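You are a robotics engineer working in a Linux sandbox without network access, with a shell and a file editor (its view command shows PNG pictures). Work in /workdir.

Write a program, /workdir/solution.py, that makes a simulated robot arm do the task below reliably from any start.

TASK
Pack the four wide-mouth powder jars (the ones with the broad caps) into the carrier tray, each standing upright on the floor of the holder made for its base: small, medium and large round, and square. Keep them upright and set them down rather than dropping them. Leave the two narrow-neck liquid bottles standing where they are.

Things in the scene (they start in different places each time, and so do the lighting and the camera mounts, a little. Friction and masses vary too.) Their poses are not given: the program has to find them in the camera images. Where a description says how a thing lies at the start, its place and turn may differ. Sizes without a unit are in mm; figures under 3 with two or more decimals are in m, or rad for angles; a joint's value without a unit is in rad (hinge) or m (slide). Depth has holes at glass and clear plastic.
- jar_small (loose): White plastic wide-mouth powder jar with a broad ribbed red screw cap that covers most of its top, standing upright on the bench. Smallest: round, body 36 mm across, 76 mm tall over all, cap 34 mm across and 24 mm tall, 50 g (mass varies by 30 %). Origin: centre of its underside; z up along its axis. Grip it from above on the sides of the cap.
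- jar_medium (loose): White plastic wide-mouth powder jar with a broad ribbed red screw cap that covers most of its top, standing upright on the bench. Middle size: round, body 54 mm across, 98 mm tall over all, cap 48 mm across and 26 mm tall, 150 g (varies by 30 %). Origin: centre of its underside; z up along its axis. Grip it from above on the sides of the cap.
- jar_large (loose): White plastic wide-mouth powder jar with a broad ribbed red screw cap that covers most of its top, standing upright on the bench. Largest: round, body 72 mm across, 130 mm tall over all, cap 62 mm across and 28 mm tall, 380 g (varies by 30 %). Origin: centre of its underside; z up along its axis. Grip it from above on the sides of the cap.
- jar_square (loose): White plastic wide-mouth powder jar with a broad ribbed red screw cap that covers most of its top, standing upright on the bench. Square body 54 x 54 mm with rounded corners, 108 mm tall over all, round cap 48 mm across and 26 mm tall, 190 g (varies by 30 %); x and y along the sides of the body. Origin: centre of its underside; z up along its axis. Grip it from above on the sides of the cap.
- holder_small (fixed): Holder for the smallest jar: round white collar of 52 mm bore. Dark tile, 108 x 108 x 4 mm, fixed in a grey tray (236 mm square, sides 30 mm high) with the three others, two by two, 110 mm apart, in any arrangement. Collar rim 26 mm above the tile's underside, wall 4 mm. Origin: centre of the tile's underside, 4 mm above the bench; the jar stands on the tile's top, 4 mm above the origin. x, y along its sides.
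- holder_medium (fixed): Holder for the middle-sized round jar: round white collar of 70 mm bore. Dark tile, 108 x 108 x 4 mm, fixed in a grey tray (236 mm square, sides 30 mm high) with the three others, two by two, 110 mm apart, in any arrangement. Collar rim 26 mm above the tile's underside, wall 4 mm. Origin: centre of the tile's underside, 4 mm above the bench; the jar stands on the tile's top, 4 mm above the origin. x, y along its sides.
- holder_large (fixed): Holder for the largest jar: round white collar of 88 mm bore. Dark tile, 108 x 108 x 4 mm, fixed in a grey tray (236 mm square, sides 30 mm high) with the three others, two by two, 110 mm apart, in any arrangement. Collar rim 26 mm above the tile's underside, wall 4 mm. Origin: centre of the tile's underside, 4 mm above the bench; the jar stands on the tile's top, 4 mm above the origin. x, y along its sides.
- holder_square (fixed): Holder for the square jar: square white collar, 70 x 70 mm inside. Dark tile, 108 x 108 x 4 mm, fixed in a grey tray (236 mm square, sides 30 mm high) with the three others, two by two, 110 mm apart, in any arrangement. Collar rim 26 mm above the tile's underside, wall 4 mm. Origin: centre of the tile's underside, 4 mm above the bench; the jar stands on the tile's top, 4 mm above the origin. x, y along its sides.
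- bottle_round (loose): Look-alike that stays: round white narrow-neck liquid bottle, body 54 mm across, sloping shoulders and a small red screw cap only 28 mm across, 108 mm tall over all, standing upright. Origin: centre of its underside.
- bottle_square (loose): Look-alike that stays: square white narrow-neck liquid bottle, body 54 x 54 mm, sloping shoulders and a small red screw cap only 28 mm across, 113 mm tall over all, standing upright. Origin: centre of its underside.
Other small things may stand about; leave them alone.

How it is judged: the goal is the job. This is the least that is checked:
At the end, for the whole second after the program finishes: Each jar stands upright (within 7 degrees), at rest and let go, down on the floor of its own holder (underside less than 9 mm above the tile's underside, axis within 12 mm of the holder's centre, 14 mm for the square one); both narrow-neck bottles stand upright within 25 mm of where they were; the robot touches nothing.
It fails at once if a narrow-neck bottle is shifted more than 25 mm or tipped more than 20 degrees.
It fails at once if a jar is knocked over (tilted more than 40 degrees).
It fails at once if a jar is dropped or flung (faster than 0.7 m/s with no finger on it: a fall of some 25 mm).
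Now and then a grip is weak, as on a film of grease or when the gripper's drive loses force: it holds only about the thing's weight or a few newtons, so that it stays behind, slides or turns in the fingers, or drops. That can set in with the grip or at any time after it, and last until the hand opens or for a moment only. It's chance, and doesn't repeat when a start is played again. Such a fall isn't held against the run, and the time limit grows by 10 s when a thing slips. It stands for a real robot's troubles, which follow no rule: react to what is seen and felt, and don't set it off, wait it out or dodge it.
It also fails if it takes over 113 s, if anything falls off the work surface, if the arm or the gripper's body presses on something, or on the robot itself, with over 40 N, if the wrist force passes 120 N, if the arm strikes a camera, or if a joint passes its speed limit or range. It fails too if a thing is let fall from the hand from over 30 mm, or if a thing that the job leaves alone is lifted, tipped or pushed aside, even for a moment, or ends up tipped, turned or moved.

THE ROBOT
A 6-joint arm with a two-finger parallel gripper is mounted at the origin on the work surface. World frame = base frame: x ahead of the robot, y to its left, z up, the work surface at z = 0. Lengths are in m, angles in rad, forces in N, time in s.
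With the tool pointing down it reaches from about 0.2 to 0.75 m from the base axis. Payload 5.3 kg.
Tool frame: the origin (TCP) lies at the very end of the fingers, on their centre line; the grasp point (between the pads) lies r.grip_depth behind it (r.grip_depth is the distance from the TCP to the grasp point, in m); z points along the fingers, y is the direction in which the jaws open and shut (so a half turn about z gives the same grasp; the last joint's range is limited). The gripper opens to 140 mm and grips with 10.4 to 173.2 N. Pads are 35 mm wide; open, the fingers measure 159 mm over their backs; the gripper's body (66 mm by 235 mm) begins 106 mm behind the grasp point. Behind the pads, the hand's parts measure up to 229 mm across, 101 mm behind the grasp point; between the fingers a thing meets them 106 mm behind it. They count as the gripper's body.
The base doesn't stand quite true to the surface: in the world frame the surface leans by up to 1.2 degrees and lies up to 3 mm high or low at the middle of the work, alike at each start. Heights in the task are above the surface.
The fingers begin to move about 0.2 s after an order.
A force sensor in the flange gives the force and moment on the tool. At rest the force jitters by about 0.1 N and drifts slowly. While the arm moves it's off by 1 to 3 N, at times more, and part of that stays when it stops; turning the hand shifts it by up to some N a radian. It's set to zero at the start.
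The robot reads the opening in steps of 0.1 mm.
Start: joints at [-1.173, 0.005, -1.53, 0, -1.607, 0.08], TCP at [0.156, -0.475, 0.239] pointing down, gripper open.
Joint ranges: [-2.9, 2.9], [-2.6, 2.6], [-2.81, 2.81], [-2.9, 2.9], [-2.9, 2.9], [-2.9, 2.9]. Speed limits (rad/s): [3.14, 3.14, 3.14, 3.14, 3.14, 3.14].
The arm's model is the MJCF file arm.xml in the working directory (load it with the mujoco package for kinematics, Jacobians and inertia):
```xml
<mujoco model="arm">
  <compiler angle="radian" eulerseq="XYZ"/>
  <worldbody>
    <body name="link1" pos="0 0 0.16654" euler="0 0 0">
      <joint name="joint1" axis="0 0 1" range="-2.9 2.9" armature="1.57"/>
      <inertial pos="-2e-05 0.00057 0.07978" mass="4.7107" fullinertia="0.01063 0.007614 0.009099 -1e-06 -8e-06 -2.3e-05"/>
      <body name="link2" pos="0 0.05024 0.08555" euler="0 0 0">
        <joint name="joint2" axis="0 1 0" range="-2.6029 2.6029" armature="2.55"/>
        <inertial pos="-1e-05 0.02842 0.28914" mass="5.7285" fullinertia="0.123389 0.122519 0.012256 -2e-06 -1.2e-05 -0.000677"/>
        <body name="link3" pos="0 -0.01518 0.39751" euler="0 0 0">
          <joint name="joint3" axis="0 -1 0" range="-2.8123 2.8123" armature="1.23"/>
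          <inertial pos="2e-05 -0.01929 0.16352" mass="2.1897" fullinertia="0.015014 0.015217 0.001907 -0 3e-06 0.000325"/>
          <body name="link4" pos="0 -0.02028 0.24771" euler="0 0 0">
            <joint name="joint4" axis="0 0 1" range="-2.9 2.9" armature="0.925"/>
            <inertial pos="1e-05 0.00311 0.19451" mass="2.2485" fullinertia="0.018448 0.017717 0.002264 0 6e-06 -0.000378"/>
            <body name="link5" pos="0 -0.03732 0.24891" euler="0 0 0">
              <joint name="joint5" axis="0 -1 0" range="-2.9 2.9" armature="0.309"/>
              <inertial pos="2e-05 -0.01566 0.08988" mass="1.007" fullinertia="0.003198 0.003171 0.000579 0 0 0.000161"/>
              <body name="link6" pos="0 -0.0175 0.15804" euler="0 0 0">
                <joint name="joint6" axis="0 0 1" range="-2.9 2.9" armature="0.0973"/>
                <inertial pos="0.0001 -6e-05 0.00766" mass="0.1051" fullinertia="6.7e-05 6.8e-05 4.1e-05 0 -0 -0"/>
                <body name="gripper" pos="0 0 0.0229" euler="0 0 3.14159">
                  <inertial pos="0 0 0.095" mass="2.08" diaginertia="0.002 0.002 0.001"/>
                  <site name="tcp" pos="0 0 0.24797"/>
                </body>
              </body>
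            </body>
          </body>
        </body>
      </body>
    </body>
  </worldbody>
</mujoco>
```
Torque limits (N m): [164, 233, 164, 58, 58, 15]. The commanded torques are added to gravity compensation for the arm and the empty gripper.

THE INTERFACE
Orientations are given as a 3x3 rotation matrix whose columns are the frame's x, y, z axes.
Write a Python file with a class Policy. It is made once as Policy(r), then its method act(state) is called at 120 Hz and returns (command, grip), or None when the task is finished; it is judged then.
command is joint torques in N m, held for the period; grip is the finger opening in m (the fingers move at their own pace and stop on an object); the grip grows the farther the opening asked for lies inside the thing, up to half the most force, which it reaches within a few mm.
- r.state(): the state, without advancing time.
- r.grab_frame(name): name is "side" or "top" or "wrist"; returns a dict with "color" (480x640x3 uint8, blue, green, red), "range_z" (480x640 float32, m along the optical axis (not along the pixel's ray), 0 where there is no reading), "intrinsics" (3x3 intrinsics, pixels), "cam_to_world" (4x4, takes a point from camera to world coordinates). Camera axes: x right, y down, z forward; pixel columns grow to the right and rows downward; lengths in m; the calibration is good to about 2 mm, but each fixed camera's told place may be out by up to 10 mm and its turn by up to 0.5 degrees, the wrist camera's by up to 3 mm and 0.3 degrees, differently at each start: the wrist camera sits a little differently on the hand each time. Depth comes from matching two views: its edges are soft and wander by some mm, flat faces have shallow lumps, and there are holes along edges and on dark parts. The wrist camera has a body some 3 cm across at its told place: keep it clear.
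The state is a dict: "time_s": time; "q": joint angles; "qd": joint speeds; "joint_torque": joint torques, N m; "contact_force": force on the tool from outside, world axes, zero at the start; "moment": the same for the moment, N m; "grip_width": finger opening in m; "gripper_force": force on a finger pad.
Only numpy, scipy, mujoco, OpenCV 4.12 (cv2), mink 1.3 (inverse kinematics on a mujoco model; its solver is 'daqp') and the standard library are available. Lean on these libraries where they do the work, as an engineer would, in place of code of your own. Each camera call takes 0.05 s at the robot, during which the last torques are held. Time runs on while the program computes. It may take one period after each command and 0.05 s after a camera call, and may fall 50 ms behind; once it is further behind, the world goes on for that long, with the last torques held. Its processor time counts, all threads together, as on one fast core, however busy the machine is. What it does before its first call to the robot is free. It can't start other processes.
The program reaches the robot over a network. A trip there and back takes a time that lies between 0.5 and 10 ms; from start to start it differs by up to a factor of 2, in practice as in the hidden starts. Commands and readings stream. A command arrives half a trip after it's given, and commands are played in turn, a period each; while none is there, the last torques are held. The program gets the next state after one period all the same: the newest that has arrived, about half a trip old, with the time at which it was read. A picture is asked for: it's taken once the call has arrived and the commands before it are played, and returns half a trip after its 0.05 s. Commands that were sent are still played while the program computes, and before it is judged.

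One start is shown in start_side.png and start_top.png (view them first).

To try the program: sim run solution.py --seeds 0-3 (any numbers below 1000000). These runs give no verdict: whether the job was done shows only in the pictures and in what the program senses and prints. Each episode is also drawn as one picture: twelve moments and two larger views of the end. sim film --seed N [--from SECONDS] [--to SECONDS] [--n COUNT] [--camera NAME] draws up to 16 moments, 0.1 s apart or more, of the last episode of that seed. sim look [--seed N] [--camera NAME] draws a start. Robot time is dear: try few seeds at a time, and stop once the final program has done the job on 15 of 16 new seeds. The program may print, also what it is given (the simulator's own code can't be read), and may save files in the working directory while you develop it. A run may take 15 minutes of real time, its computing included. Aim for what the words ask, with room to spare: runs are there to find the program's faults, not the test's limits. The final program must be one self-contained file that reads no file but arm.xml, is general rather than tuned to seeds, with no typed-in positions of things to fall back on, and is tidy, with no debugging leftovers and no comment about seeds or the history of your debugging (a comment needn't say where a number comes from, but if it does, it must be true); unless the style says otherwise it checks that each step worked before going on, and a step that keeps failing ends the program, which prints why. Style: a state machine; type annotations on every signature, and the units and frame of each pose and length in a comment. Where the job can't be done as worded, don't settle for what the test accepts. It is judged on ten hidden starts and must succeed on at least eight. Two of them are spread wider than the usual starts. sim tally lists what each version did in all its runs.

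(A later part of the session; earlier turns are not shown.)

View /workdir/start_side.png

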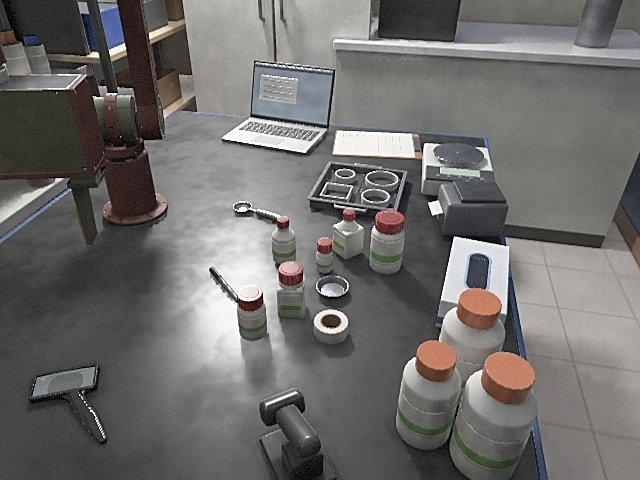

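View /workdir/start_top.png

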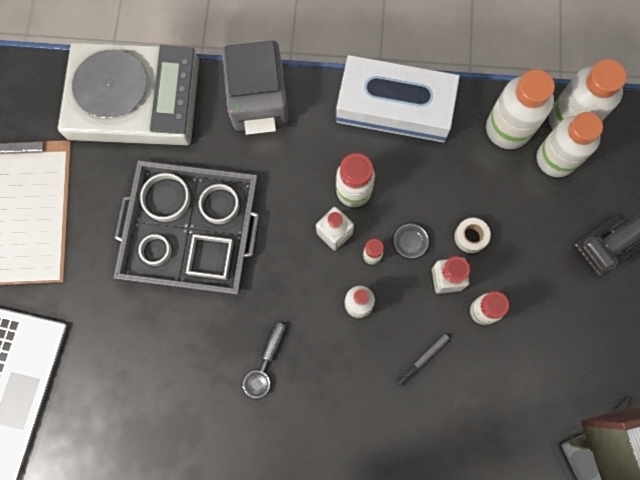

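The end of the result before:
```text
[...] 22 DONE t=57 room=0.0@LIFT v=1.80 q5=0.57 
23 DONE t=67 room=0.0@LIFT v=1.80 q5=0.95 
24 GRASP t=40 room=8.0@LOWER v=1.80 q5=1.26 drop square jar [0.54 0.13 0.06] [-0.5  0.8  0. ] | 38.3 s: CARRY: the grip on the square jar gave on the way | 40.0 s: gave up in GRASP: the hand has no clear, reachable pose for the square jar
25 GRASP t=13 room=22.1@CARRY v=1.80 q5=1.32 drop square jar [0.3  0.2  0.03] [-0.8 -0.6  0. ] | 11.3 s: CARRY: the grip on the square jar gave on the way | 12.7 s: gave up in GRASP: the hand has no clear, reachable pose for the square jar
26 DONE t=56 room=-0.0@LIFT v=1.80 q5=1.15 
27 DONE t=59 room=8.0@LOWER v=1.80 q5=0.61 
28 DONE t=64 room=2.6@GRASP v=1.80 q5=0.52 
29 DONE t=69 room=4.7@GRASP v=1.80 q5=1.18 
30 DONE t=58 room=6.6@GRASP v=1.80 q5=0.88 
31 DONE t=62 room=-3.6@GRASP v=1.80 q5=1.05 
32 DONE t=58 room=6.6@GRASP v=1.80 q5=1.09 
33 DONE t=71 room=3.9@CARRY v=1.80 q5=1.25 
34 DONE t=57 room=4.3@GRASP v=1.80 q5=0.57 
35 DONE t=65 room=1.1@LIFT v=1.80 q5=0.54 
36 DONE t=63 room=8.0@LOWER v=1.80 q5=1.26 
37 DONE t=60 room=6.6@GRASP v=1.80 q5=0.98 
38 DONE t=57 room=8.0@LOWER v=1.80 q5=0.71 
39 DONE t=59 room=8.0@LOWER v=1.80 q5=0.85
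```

```bash
cd /workdir; PYTHONPATH=dev python - <<'E'
from ed import Ed
e=Ed()
e.rep('''            above = at_height(tool, max(now[2, 3], tool[2, 3]))
''','''            highest = HOVER_Z + self.jar.height if slant(tool) > UPRIGHT else tool[2, 3]  # m
            above = at_height(tool, max(now[2, 3], highest))
''')
e.save()
E
cat > dev/w.py <<'E'
from mc import *
p=P(R());f=fr[-1];p.bench=B;p.tray=S.Tray(*f['tray']);p.clutter=cl;p.poses={K[k]:v for k,v in f['poses'].items()};p.jar=S.JARS[0];p.arm.q=L[-1,1:7];p.sensed['q']=p.arm.q
def bp(o):
    for t,b in o[::2]: print(round(np.degrees(S.slant(t))),t[:3,3].round(3),[round(1e3*S.hand_room(t,w,cl),1) for w in (.044,.038)])
p.best_pose=bp;p.best_grasp()
E
export OMP_NUM_THREADS=1 OPENBLAS_NUM_THREADS=1; python dev/w.py; python dev/mc.py 1 40 | grep -v DONE
```

```text
65 [0.519 0.227 0.018] [-13.5, -13.5]
65 [0.519 0.227 0.023] [-8.5, -8.5]
65 [0.519 0.227 0.028] [-4.8, -4.7]
65 [0.526 0.228 0.018] [-13.5, -13.5]
65 [0.526 0.228 0.023] [-8.5, -8.5]
55 [0.521 0.227 0.018] [-4.8, -4.7]
55 [0.521 0.227 0.023] [-4.8, -4.7]
55 [0.521 0.227 0.028] [-4.8, -4.7]
55 [0.528 0.228 0.018] [-4.8, -4.7]
55 [0.528 0.228 0.023] [-4.8, -3.4]
45 [0.524 0.228 0.018] [-4.8, -4.7]
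45 [0.524 0.228 0.023] [-4.8, -4.7]
45 [0.524 0.228 0.028] [-4.8, -4.2]
45 [0.531 0.228 0.018] [-4.8, -4.7]
45 [0.531 0.228 0.023] [-4.8, -3.2]
35 [0.526 0.228 0.018] [-4.8, -4.7]
35 [0.526 0.228 0.023] [-4.8, -4.7]
35 [0.526 0.228 0.028] [-4.6, -3.2]
35 [0.533 0.228 0.018] [-4.8, -4.7]
35 [0.533 0.228 0.023] [-4.6, -3.2]
25 [0.527 0.228 0.018] [-4.8, -4.7]
25 [0.527 0.228 0.023] [-4.8, -4.7]
25 [0.527 0.228 0.028] [-3.3, -2.5]
25 [0.534 0.228 0.018] [-4.8, -4.7]
25 [0.534 0.228 0.023] [-4.8, -3.6]
15 [0.528 0.228 0.018] [-4.8, -4.7]
15 [0.528 0.228 0.023] [-4.8, -4.7]
15 [0.528 0.228 0.028] [-2.9, -2.1]
15 [0.535 0.229 0.018] [-4.8, -4.7]
15 [0.535 0.229 0.023] [-4.8, -4.7]
the hand has no clear, reachable pose for the small jar
3 GRASP t=12 room=22.0@CARRY v=1.80 q5=1.32 drop square jar [0.56 0.17 0.06] [1.  0.2 0. ] | 10.6 s: CARRY: the grip on the square jar gave on the way | 12.0 s: gave up in GRASP: the hand has no clear, reachable pose for the square jar
4 GRASP t=31 room=8.0@LOWER v=1.80 q5=1.25 drop large jar [0.51 0.05 0.04] [-0.2 -1.   0. ] | 29.3 s: CARRY: the grip on the large jar gave on the way | 31.2 s: gave up in GRASP: the hand has no clear, reachable pose for the large jar
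10 GRASP t=30 room=8.0@LOWER v=1.80 q5=1.27 drop large jar [0.69 0.04 0.04] [ 0.7 -0.8  0. ] | 29.0 s: CARRY: the grip on the large jar gave on the way | 30.2 s: gave up in GRASP: the hand has no clear, reachable pose for the large jar
11 GRASP t=12 room=13.8@CARRY v=1.80 q5=1.36 drop large jar [0.63 0.23 0.04] [0.5 0.9 0. ] | 11.0 s: CARRY: the grip on the large jar gave on the way | 12.3 s: gave up in GRASP: the hand has no clear, reachable pose for the large jar
14 GRASP t=14 room=22.0@CARRY v=1.80 q5=1.39 drop large jar [0.5  0.33 0.07] [1.  0.2 0. ] | 12.1 s: CARRY: the grip on the large jar gave on the way | 13.6 s: gave up in GRASP: the hand has no clear, reachable pose for the large jar
19 GRASP t=25 room=8.0@LOWER v=1.80 q5=1.28 drop medium jar [0.6  0.13 0.03] [ 0.9 -0.3  0. ] | 23.2 s: CARRY: the grip on the medium jar gave on the way | 25.1 s: gave up in GRASP: the hand has no clear, reachable pose for the medium jar
21 GRASP t=34 room=8.0@LOWER v=1.80 q5=1.30 drop large jar [0.73 0.04 0.04] [ 0.3 -1.   0. ] | 32.8 s: CARRY: the grip on the large jar gave on the way | 34.4 s: gave up in GRASP: the hand has no clear, reachable pose for the large jar
24 GRASP t=40 room=8.0@LOWER v=1.80 q5=1.26 drop square jar [0.54 0.13 0.06] [-0.5  0.8  0. ] | 38.3 s: CARRY: the grip on the square jar gave on the way | 40.0 s: gave up in GRASP: the hand has no clear, reachable pose for the square jar
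25 GRASP t=13 room=22.1@CARRY v=1.80 q5=1.32 drop square jar [0.3  0.2  0.03] [-0.8 -0.6  0. ] | 11.3 s: CARRY: the grip on the square jar gave on the way | 12.7 s: gave up in GRASP: the hand has no clear, reachable pose for the square jar
```

```bash
cd /workdir; PYTHONPATH=dev python - <<'E'
from ed import Ed
e=Ed()
e.rep("highest = HOVER_Z + self.jar.height if slant(tool) > UPRIGHT else tool[2, 3]  # m","highest = tool[2, 3] + (TURNING_Z if slant(tool) > UPRIGHT else 0.0)  # m")
e.rep("return HOVER_Z, np.linspace(start, goal, 12)","return TURNING_Z, np.linspace(start, goal, 12)")
e.rep("CARRY_LEVELS = (","TURNING_Z = 0.18       # m, height of a fallen jar's lowest point while it is turned upright\nCARRY_LEVELS = (")
e.between("    def tool_height","    def plan_route",'''    def raised(self, level: float) -> Array:
        """The tool pose, straight above or below, that has the jar's lowest point at a level (m)."""
        tool = self.tool()
        lowest = apply(tool @ self.held, container_points(self.jar))[:, 2].min()
        return at_height(tool, tool[2, 3] + level - lowest)

''')
e.rep("self.move(at_height(self.tool(), self.tool_height(level)), speed=0.12)","self.move(self.raised(level), speed=0.12)")
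e.rep("self.move(at_height(self.tool(), self.tool_height(CARRY_LEVELS[0])), 0.05)","self.move(self.raised(CARRY_LEVELS[0]), speed=0.05)")
e.save()
E
export OMP_NUM_THREADS=1 OPENBLAS_NUM_THREADS=1; python dev/mc.py 1 40 | grep -v 'DONE.*room=[0-9]'; cat > dev/w.py <<'E'
from mc import *
f0=P.follow
def fo(s,tools,speed,fl=None):
    t=s.now;r=yield from f0(s,tools,speed,fl)
    if s.now-t>2.2: print(s.state.name,s.jar.name,round(s.now-t,1),len(tools),tools[0][:3,3].round(2),tools[-1][:3,3].round(2))
    return r
P.follow=fo
for i in (5,8,13): print(trial(i,0))
E
python dev/w.py
```

```text
the hand has no clear, reachable pose for the small jar
4 GRASP t=31 room=8.0@LOWER v=1.80 q5=1.25 drop large jar [0.51 0.05 0.04] [-0.2 -1.   0. ] | 29.3 s: CARRY: the grip on the large jar gave on the way | 31.2 s: gave up in GRASP: the hand has no clear, reachable pose for the large jar
10 GRASP t=30 room=8.0@LOWER v=1.80 q5=1.27 drop large jar [0.69 0.04 0.04] [ 0.7 -0.8  0. ] | 29.0 s: CARRY: the grip on the large jar gave on the way | 30.2 s: gave up in GRASP: the hand has no clear, reachable pose for the large jar
11 GRASP t=12 room=13.8@CARRY v=1.80 q5=1.36 drop large jar [0.63 0.23 0.04] [0.5 0.9 0. ] | 11.0 s: CARRY: the grip on the large jar gave on the way | 12.3 s: gave up in GRASP: the hand has no clear, reachable pose for the large jar
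14 GRASP t=14 room=22.0@CARRY v=1.80 q5=1.39 drop large jar [0.5  0.33 0.07] [1.  0.2 0. ] | 12.1 s: CARRY: the grip on the large jar gave on the way | 13.6 s: gave up in GRASP: the hand has no clear, reachable pose for the large jar
21 GRASP t=34 room=8.0@LOWER v=1.80 q5=1.30 drop large jar [0.73 0.04 0.04] [ 0.3 -1.   0. ] | 32.8 s: CARRY: the grip on the large jar gave on the way | 34.4 s: gave up in GRASP: the hand has no clear, reachable pose for the large jar
24 GRASP t=40 room=8.0@LOWER v=1.80 q5=1.26 drop square jar [0.54 0.13 0.06] [-0.5  0.8  0. ] | 38.3 s: CARRY: the grip on the square jar gave on the way | 40.0 s: gave up in GRASP: the hand has no clear, reachable pose for the square jar
25 GRASP t=13 room=22.1@CARRY v=1.80 q5=1.32 drop square jar [0.3  0.2  0.03] [-0.8 -0.6  0. ] | 11.3 s: CARRY: the grip on the square jar gave on the way | 12.7 s: gave up in GRASP: the hand has no clear, reachable pose for the square jar
26 DONE t=56 room=-0.0@LIFT v=1.80 q5=1.15 
31 DONE t=62 room=-3.6@GRASP v=1.80 q5=1.05 
SURVEY small jar 2.8 32 [ 0.15 -0.48  0.23] [0.54 0.35 0.25]
SURVEY small jar 2.7 25 [0.54 0.35 0.25] [0.59 0.25 0.25]
CARRY large jar 3.2 57 [ 0.68 -0.13  0.16] [0.62 0.36 0.16]
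LOCATE medium jar 2.6 28 [0.62 0.36 0.17] [ 0.35 -0.4   0.17]
CARRY medium jar 11.1 214 [ 0.35 -0.4   0.13] [0.51 0.35 0.13]
CARRY small jar 3.2 57 [ 0.46 -0.24  0.11] [0.62 0.25 0.11]
52.7 s: all four jars stand in their holders
DONE t=53 room=8.0@LOWER v=1.80 q5=1.25
SURVEY small jar 2.8 32 [ 0.15 -0.48  0.23] [0.44 0.38 0.25]
SURVEY small jar 2.7 25 [0.44 0.38 0.25] [0.51 0.28 0.25]
LOCATE medium jar 2.3 23 [0.51 0.28 0.25] [ 0.46 -0.37  0.17]
CARRY medium jar 11.0 212 [ 0.46 -0.37  0.13] [0.44 0.39 0.13]
CARRY small jar 4.4 80 [ 0.47 -0.22  0.11] [0.54 0.37 0.11]
CARRY square jar 3.4 62 [ 0.54 -0.15  0.14] [0.41 0.29 0.14]
54.3 s: all four jars stand in their holders
DONE t=54 room=8.0@LOWER v=1.80 q5=1.25
SURVEY small jar 2.9 32 [ 0.15 -0.48  0.23] [0.55 0.36 0.25]
SURVEY small jar 2.7 25 [0.55 0.36 0.25] [0.6  0.25 0.25]
LOCATE small jar 2.3 24 [0.6  0.25 0.25] [ 0.54 -0.42  0.17]
CARRY small jar 11.5 222 [ 0.54 -0.42  0.11] [0.61 0.38 0.11]
CARRY medium jar 2.7 46 [0.65 0.02 0.13] [0.5  0.34 0.13]
CARRY large jar 2.5 43 [ 0.43 -0.05  0.16] [0.65 0.28 0.16]
CARRY square jar 2.9 52 [ 0.36 -0.22  0.14] [0.54 0.24 0.14]
52.7 s: all four jars stand in their holders
DONE t=53 room=8.0@LOWER v=1.80 q5=1.32
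```

```bash
cd /workdir; PYTHONPATH=dev python - <<'E'
from ed import Ed
e=Ed()
e.rep('''        self.reachable = (radius > REACH[0]) & (radius < REACH[1] + 0.02)
''','''        # The erosion also blanks the map's border, so that no move wraps round to the far side.
        self.reachable = ndimage.binary_erosion((radius > REACH[0]) & (radius < REACH[1] + 0.05),
                                                iterations=2)
''')
e.save()
E
export OMP_NUM_THREADS=1 OPENBLAS_NUM_THREADS=1; python dev/mc.py 0 60 | awk '{print $2,$3,$4}' | sort | uniq -c; python dev/mk.py; sim run dev/rec.py --seeds 3-6
```

```text
      1 DONE t=40 room=8.0@LOWER
      5 DONE t=42 room=8.0@LOWER
      6 DONE t=43 room=8.0@LOWER
     11 DONE t=44 room=8.0@LOWER
     15 DONE t=45 room=8.0@LOWER
     11 DONE t=46 room=8.0@LOWER
      4 DONE t=47 room=8.0@LOWER
      3 DONE t=48 room=8.0@LOWER
      4 DONE t=49 room=8.0@LOWER
      1 hand has no
seed 3: ran (49.27 s, 1.13 s of it while the program computed)
  peaks (forces smoothed over 0.04 s; joint_speed as a share of its limit): {'wrist_N': 6.96, 'joint_speed': 0.57}
  printed:
    47.9 seated small jar True [-1.1 -0.7  0.4] yaw -0
    47.9 seated medium jar True [-1.6 -1.2  0.6] yaw -0
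    47.9 seated large jar True [-1.   0.2 -0.3] yaw -0
    47.9 seated square jar True [ 0.2 -1.3 -0.4] yaw -2
    47.9 s: all four jars stand in their holders
    dev/r144943.pkl cam [ 0.0011 -0.0009  0.    ] fric [1.05 1.17 1.03 0.9  1.06 1.05] n [0.0108 0.0145 0.9998]
seed 4: ran (60.86 s, 1.18 s of it while the program computed)
  peaks (forces smoothed over 0.04 s; joint_speed as a share of its limit): {'wrist_N': 7.73, 'joint_speed': 0.57}
  printed:
    37.0 s: CARRY: the grip on the medium jar gave on the way
    59.5 seated small jar True [-0.8 -0.3  0.3] yaw 0
    59.5 seated medium jar True [-1.4 -1.4  0.7] yaw 0
    59.5 seated large jar True [-0.3  0.2 -0.1] yaw 0
    59.5 seated square jar True [ 0.2 -2.   0. ] yaw -6
    59.5 s: all four jars stand in their holders
    dev/r145090.pkl cam [ 0.0012 -0.0007  0.    ] fric [1.05 1.15 1.04 0.9  1.06 1.05] n [0.012  0.0142 0.9998]
seed 5: ran (53.52 s, 1.06 s of it while the program computed)
  peaks (forces smoothed over 0.04 s; joint_speed as a share of its limit): {'wrist_N': 5.89, 'joint_speed': 0.57}
  printed:
    52.1 seated small jar True [ 0.4 -0.   0.4] yaw 0
    52.1 seated medium jar True [ 0.4 -1.3  0.4] yaw 0
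    52.1 seated large jar True [-1.  -0.3  0.4] yaw 0
    52.1 seated square jar True [-1.1  1.6  0.6] yaw -5
    52.1 s: all four jars stand in their holders
    dev/r144984.pkl cam [0.0033 0.0006 0.    ] fric [1.05 1.1  1.04 0.9  1.06 1.05] n [0.0134 0.0152 0.9998]
seed 6: ran (54.29 s, 1.07 s of it while the program computed)
  peaks (forces smoothed over 0.04 s; joint_speed as a share of its limit): {'wrist_N': 7.85, 'joint_speed': 0.57}
  printed:
    52.9 seated small jar True [-0.1 -0.5  0.1] yaw 0
    52.9 seated medium jar True [-0.3 -0.4 -0.2] yaw 0
    52.9 seated large jar True [-1.1  0.5  0.1] yaw 0
    52.9 seated square jar True [-0.9 -1.6  0.6] yaw -1
    52.9 s: all four jars stand in their holders
    dev/r145013.pkl cam [ 0.0008 -0.      0.    ] fric [1.05 1.18 1.05 0.9  1.06 1.05] n [0.0117 0.0149 0.9998]
seed 3 drawn, picture: /workdir/pics/film_10_3.png
seed 4 drawn, picture: /workdir/pics/film_10_4.png
seed 5 drawn, picture: /workdir/pics/film_10_5.png
seed 6 drawn, picture: /workdir/pics/film_10_6.png
4 run
```

```bash
cd /workdir; for f in 144943 145090 144984 145013; do python dev/lg.py dev/r$f.pkl | grep -E 'square' | grep -v -- '->'; echo; done; python dev/lg.py dev/r145090.pkl 33 50; python - <<'E'
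import cv2,numpy as np
cv2.imwrite('m2.png',np.vstack([cv2.imread(f'pics/film_10_{i}.png')[675:] for i in (3,4,5,6)]))
E
```

View /workdir/m.png

View /workdir/m2.png

```text
41.5 held LIFT square jar 0.8 cap_in_tool [  0.4   0.  -21.8] tilt 0.0 z 51.9 yaw 23.6 F 87 w 0.0456
43.5 held LOWER square jar 0.7 cap_in_tool [  0.2   0.  -21.8] tilt 0.0 z 51.9 yaw -0.4 F 87 w 0.0456
45.3 held LOWER square jar 0.7 cap_in_tool [  0.2   0.  -21.8] tilt 0.0 z 8.0 yaw 0.6 F 87 w 0.0456
46.6 seated square jar True [-0.1 -0.6 -0.1] yaw -1
47.9 seated square jar True [ 0.2 -1.3 -0.4] yaw -2

52.4 held LIFT square jar 0.3 cap_in_tool [ -0.2   0.  -21.8] tilt 0.0 z 51.8 yaw -17.6 F 87 w 0.0459
55.2 held LOWER square jar 0.7 cap_in_tool [  0.3   0.  -21.7] tilt 0.0 z 52.1 yaw -0.6 F 87 w 0.0459
57.0 held LOWER square jar 0.5 cap_in_tool [  0.1   0.  -21.7] tilt 0.0 z 8.3 yaw -0.6 F 87 w 0.0459
58.2 seated square jar True [-0.  -0.9  0.3] yaw 0
59.5 seated square jar True [ 0.2 -2.   0. ] yaw -6

12.2 held LIFT square jar 0.2 cap_in_tool [ -0.3   0.  -21.8] tilt 0.0 z 51.8 yaw -20.7 F 87 w 0.0458
16.9 held LOWER square jar 1.0 cap_in_tool [ -1.5   0.  -21.8] tilt 0.0 z 52.1 yaw 1.3 F 87 w 0.0458
19.2 held LOWER square jar 0.9 cap_in_tool [ -1.4   0.  -21.8] tilt 0.0 z 8.4 yaw -0.7 F 87 w 0.0458
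20.5 seated square jar True [-0.2  0.7  0.5] yaw -1
52.1 seated square jar True [-1.1  1.6  0.6] yaw -5

36.8 held LIFT square jar 0.6 cap_in_tool [  0.2   0.  -21.7] tilt 0.0 z 51.6 yaw 43.5 F 87 w 0.0456
38.8 held LOWER square jar 0.4 cap_in_tool [ -0.1   0.  -21.6] tilt 0.0 z 51.9 yaw 1.5 F 87 w 0.0456
41.1 held LOWER square jar 0.4 cap_in_tool [ -0.1   0.  -21.6] tilt 0.0 z 7.7 yaw -0.5 F 87 w 0.0456
42.4 seated square jar True [ 0.6 -0.2 -0.2] yaw -1
52.9 seated square jar True [-0.9 -1.6  0.6] yaw -1

33.8 -> GRASP medium jar
35.4 -> LIFT medium jar
36.3 held LIFT medium jar 0.1 cap_in_tool [ -0.5   0.  -21.9] tilt 0.0 z 51.9 yaw 7.4 F 87 w 0.0458
36.3 -> CARRY medium jar
37.0 -> STEADY medium jar
37.2 held STEADY medium jar 0.2 cap_in_tool [ -0.2   0.  -21.9] tilt 0.0 z 51.8 yaw 7.4 F 26 w 0.0463
37.2 -> LOWER medium jar
37.3 held LOWER medium jar 0.1 cap_in_tool [ -0.2   0.  -21.8] tilt 0.0 z 51.8 yaw 7.4 F 26 w 0.0463
39.7 held LOWER medium jar 4.3 cap_in_tool [ -0.5   0.  -26.1] tilt 0.0 z 0.7 yaw 7.4 F 26 w 0.0462
39.7 -> RELEASE medium jar
40.9 -> LOCATE medium jar
41.0 -> GRASP medium jar
42.7 -> LIFT medium jar
43.5 held LIFT medium jar 0.3 cap_in_tool [  0.    0.  -21.9] tilt 0.0 z 51.9 yaw 7.4 F 87 w 0.0458
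43.5 -> CARRY medium jar
44.9 -> LOWER medium jar
45.0 held LOWER medium jar 0.7 cap_in_tool [  0.4   0.  -21.9] tilt 0.0 z 52.0 yaw 7.4 F 87 w 0.0458
46.8 held LOWER medium jar 0.7 cap_in_tool [  0.4   0.  -21.8] tilt 0.0 z 8.5 yaw 7.4 F 87 w 0.0458
46.8 -> RELEASE medium jar
48.0 -> INSPECT medium jar
48.1 seated medium jar True [-1.  -1.   0.5] yaw 0
48.1 -> CHOOSE medium jar
48.1 -> LOCATE square jar
49.9 -> GRASP square jar
```

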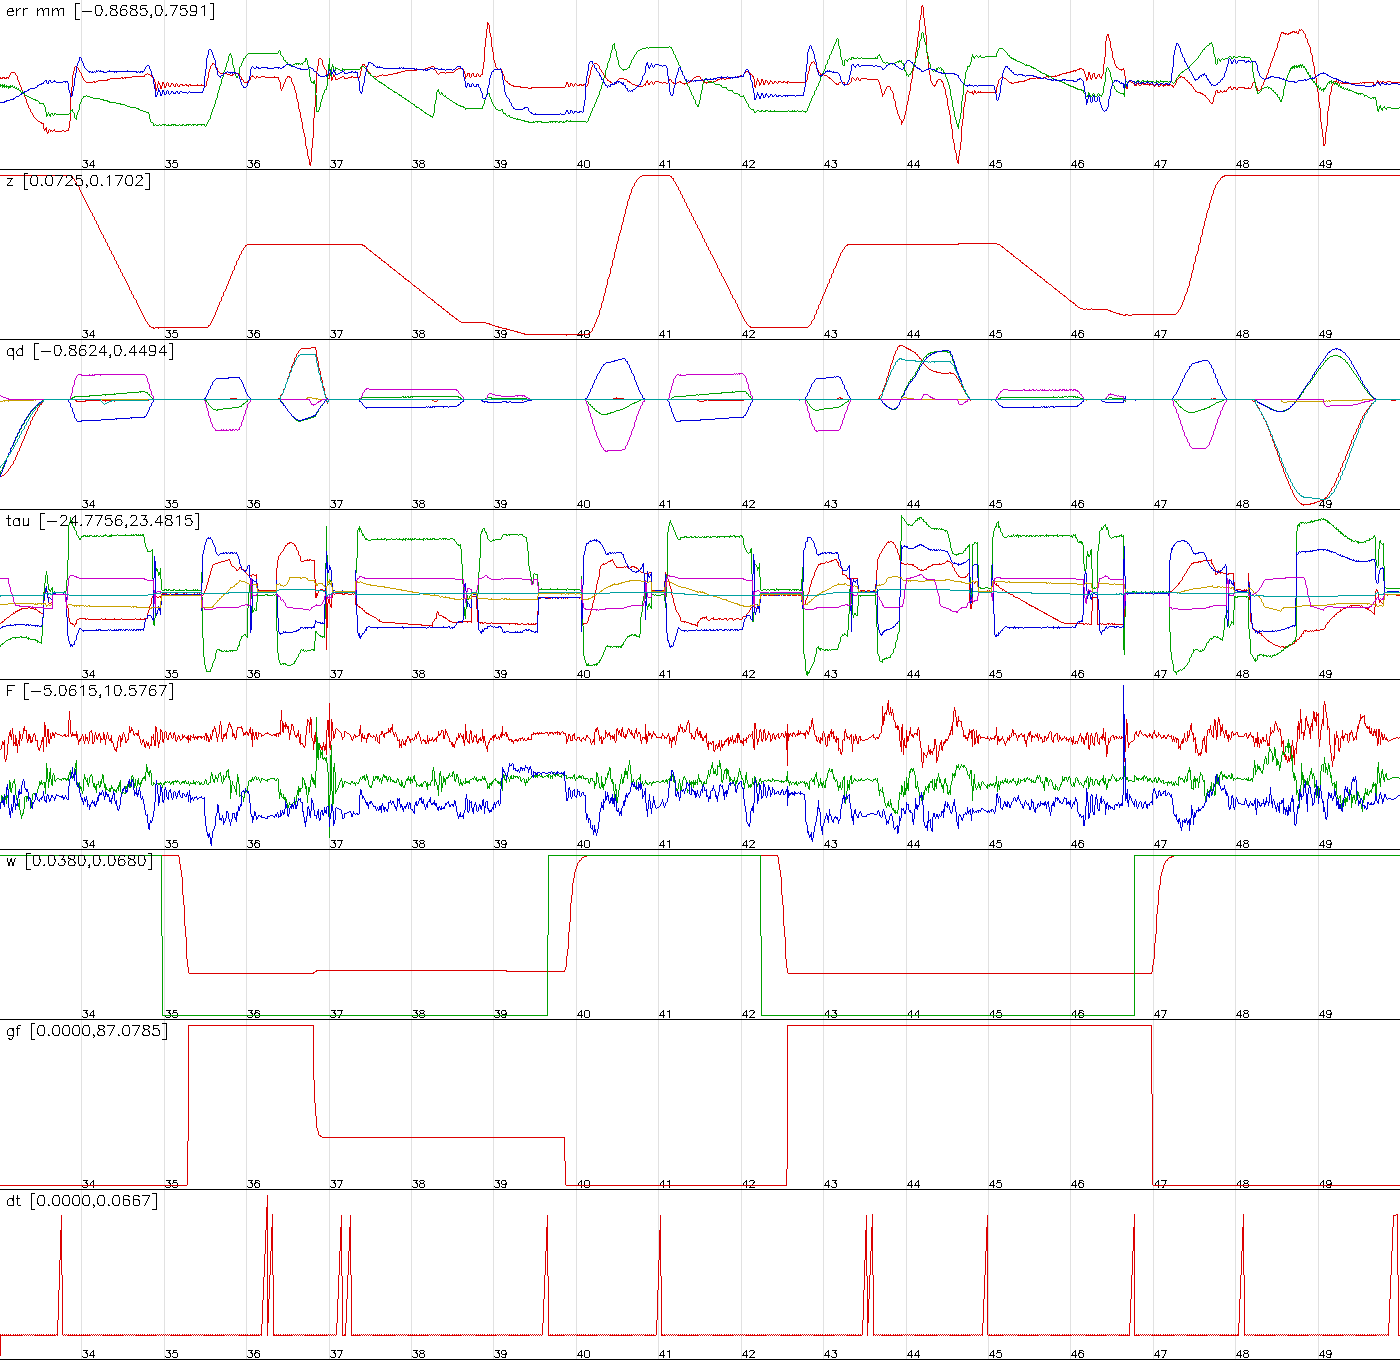

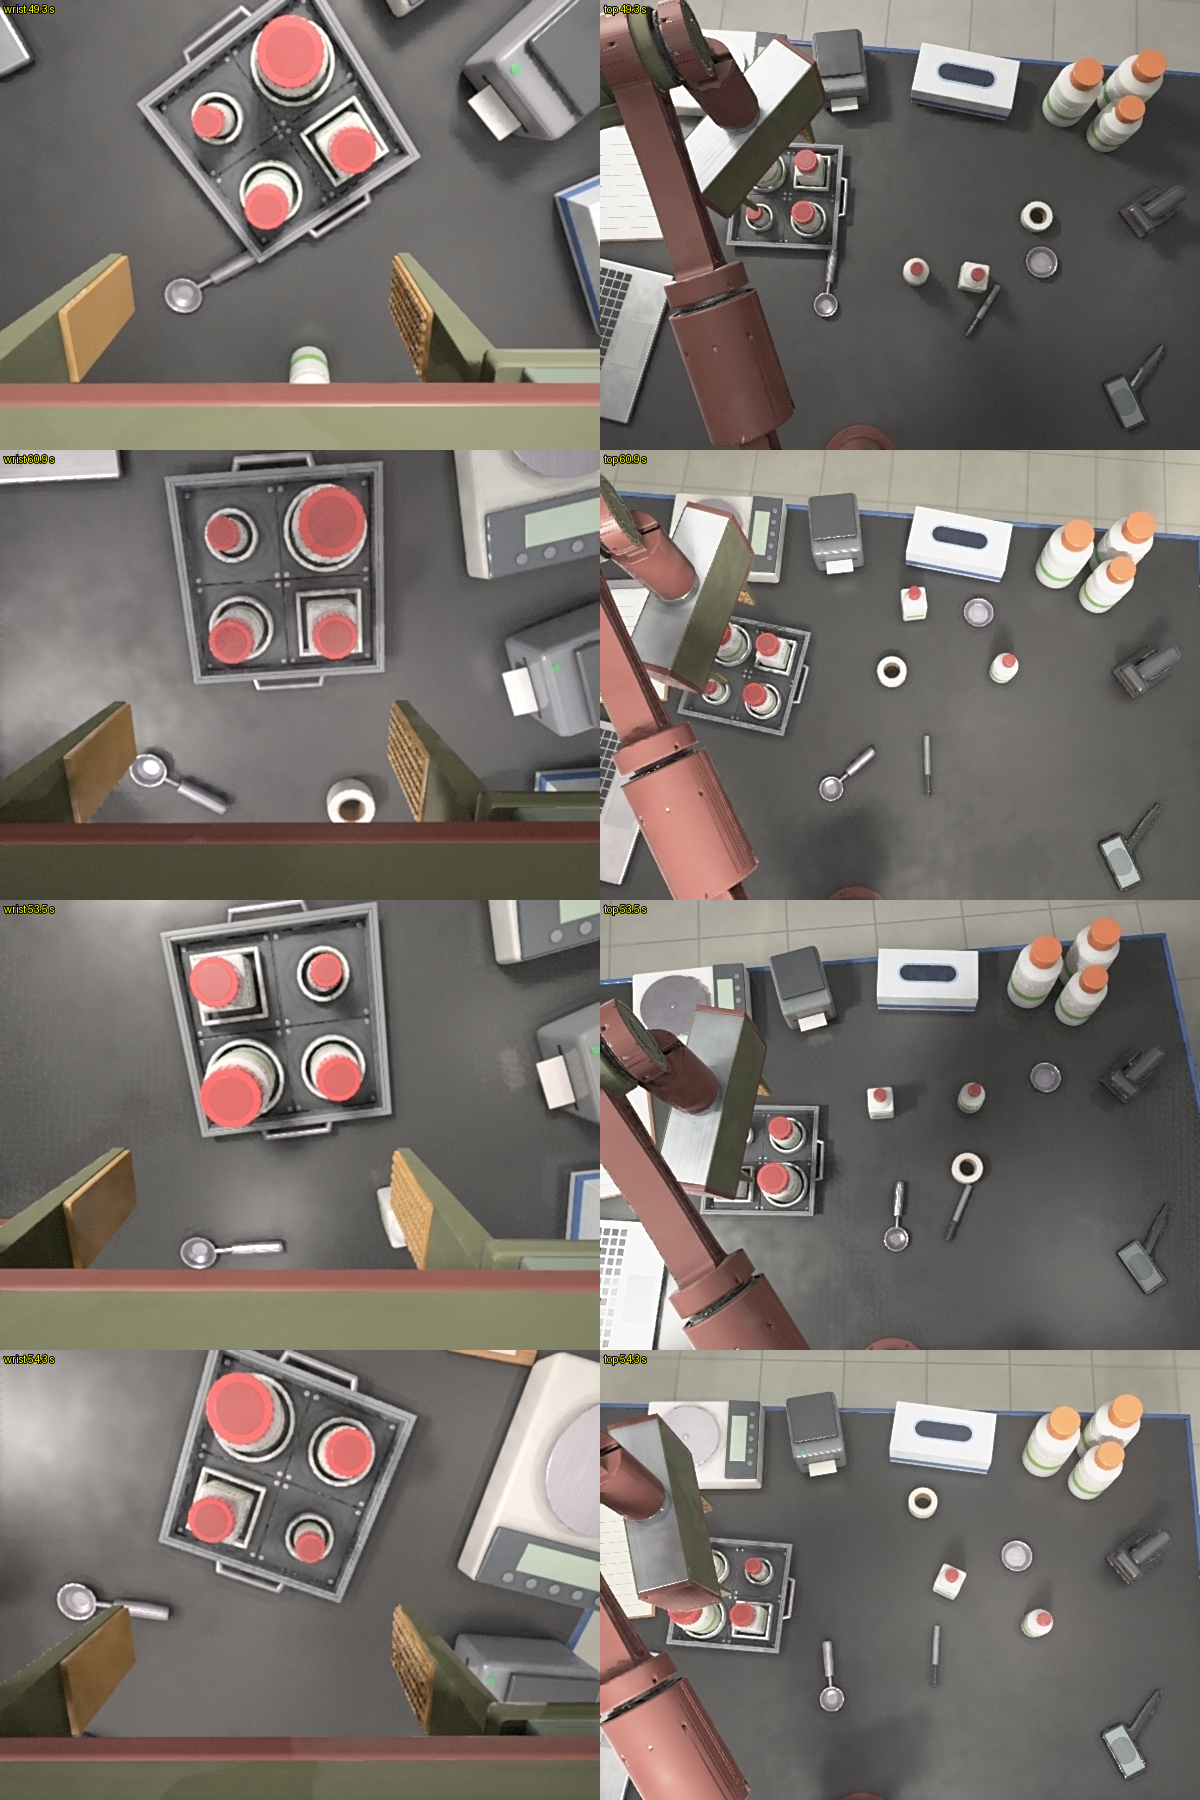

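```bash
cd /workdir; cat > dev/st.py <<'E'
import sys;sys.path.insert(0,'.')
import numpy as np,solution as S,pickle,glob,cv2
np.set_printoptions(precision=1,suppress=True,linewidth=170)
K={k.name:k for k in S.KINDS};res={};ims=[];a=S.Arm()
for n in sys.argv[1:]:
    fr,L,ev,B,cl=pickle.load(open(f'dev/r{n}.pkl','rb'));fr=fr+[f for m in sorted(glob.glob(f'dev/r{n}.pkl.*')) for f in pickle.load(open(m,'rb'))]
    tv=S.View(fr[0],np.linalg.inv(S.fit_bench([fr[0]],.004)));cs=sorted(S.standing_caps(tv),key=lambda c:c.centre[2]);print(n,[(round(1e3*c.centre[2]),round(1e3*c.diameter)) for c in cs])
    for f in fr:
        if f['state'] not in('LIFT','LOWER','LOCATE','INSPECT','REVIEW'):continue
        k=K[f['jar']];g=dict(f);g['cam_to_world']=S.make_pose(-(f['bench']@f['tool'])[:3,:3]@f['err'],np.eye(3))@f['cam_to_world'];v=S.View(g,np.linalg.inv(f['bench']))
        for b in S.red_blobs(v,.3):
            if f['state']!='REVIEW' and np.linalg.norm(np.median(v.points[b&v.smooth],0)[:2]-f['tool'][:2,3])>.03: continue
            c=S.measure_cap(v,b,k.cap_height,False)
            if c is None: continue
            res.setdefault((k.name if f['state']!='REVIEW' else 'any',f['state'] in('LIFT','LOWER')),[]).append([*np.degrees((c.normal@f['tool'][:3,:3])[:2]),1e3*(c.diameter-k.cap)])
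    im=np.zeros((450,700,3),'u1')
    def px(p): return (int(350-p[1]*500),int(450-p[0]*500))
    def draw(P):
        col=cv2.applyColorMap(np.clip(P[:,2]/.13*255+30,0,255).astype('u1')[:,None],cv2.COLORMAP_TURBO)[:,0]
        for p,c in zip(P,col): cv2.circle(im,px(p),1,c.tolist(),-1)
    draw(cl);f=[f for f in fr if f['state']=='LOCATE'][0]
    for k,p in f['poses'].items(): draw(S.apply(p,S.container_points(K[k])))
    for r in L[L[:,31]==S.State.CARRY.value][::3]: cv2.circle(im,px((np.linalg.inv(B)@a.forward(r[1:7]))[:3,3]),1,(255,255,255),-1)
    ims.append(im)
for k,v in res.items(): v=np.array(v);print(k,len(v),'mean',v.mean(0),'sd',v.std(0),'max',abs(v).max(0))
cv2.imwrite('m.png',np.vstack([np.hstack(ims[i:i+2]) for i in range(0,len(ims),2)]))
E
python dev/st.py 144943 145090 144984 145013
```

View /workdir/m.png

```text
144943 [(76, 34), (97, 48), (106, 25), (109, 50), (112, 25), (130, 62)]
145090 [(77, 34), (98, 48), (106, 48), (109, 26), (112, 27), (130, 61)]
144984 [(75, 33), (100, 48), (109, 25), (109, 49), (112, 24), (130, 61)]
145013 [(76, 33), (98, 47), (106, 48), (108, 23), (113, 24), (128, 62)]
('small jar', False) 8 mean [ 0.8  0.3 -1.1] sd [0.5 0.5 0.5] max [1.4 1.2 2. ]
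('small jar', True) 12 mean [ 0.7  0.3 -1.1] sd [0.3 0.3 0.9] max [1.1 0.6 2.6]
('large jar', False) 8 mean [ 0.3  0.3 -1.8] sd [0.1 0.1 0.2] max [0.4 0.5 2. ]
('large jar', True) 13 mean [ 0.2  4.7 -5.5] sd [ 0.2 15.1 15.1] max [ 0.4 57.1 57.6]
('medium jar', False) 9 mean [ 0.4  0.4 -1.3] sd [0.2 0.2 0.4] max [0.7 0.8 1.7]
('medium jar', True) 16 mean [-0.1 -3.3 -3.6] sd [ 1.7 13.8 10.3] max [ 6.7 56.7 43.5]
('square jar', False) 8 mean [ 0.5  0.5 -1.5] sd [0.2 0.2 0.4] max [0.8 0.7 2.1]
('square jar', True) 13 mean [-0.1 -4.1 -4.1] sd [ 1.6 15.2 12. ] max [ 5.5 56.9 45.5]
('any', False) 16 mean [0.2 0.2 2.3] sd [ 0.8  0.5 11.7] max [ 2.   1.2 27. ]
```

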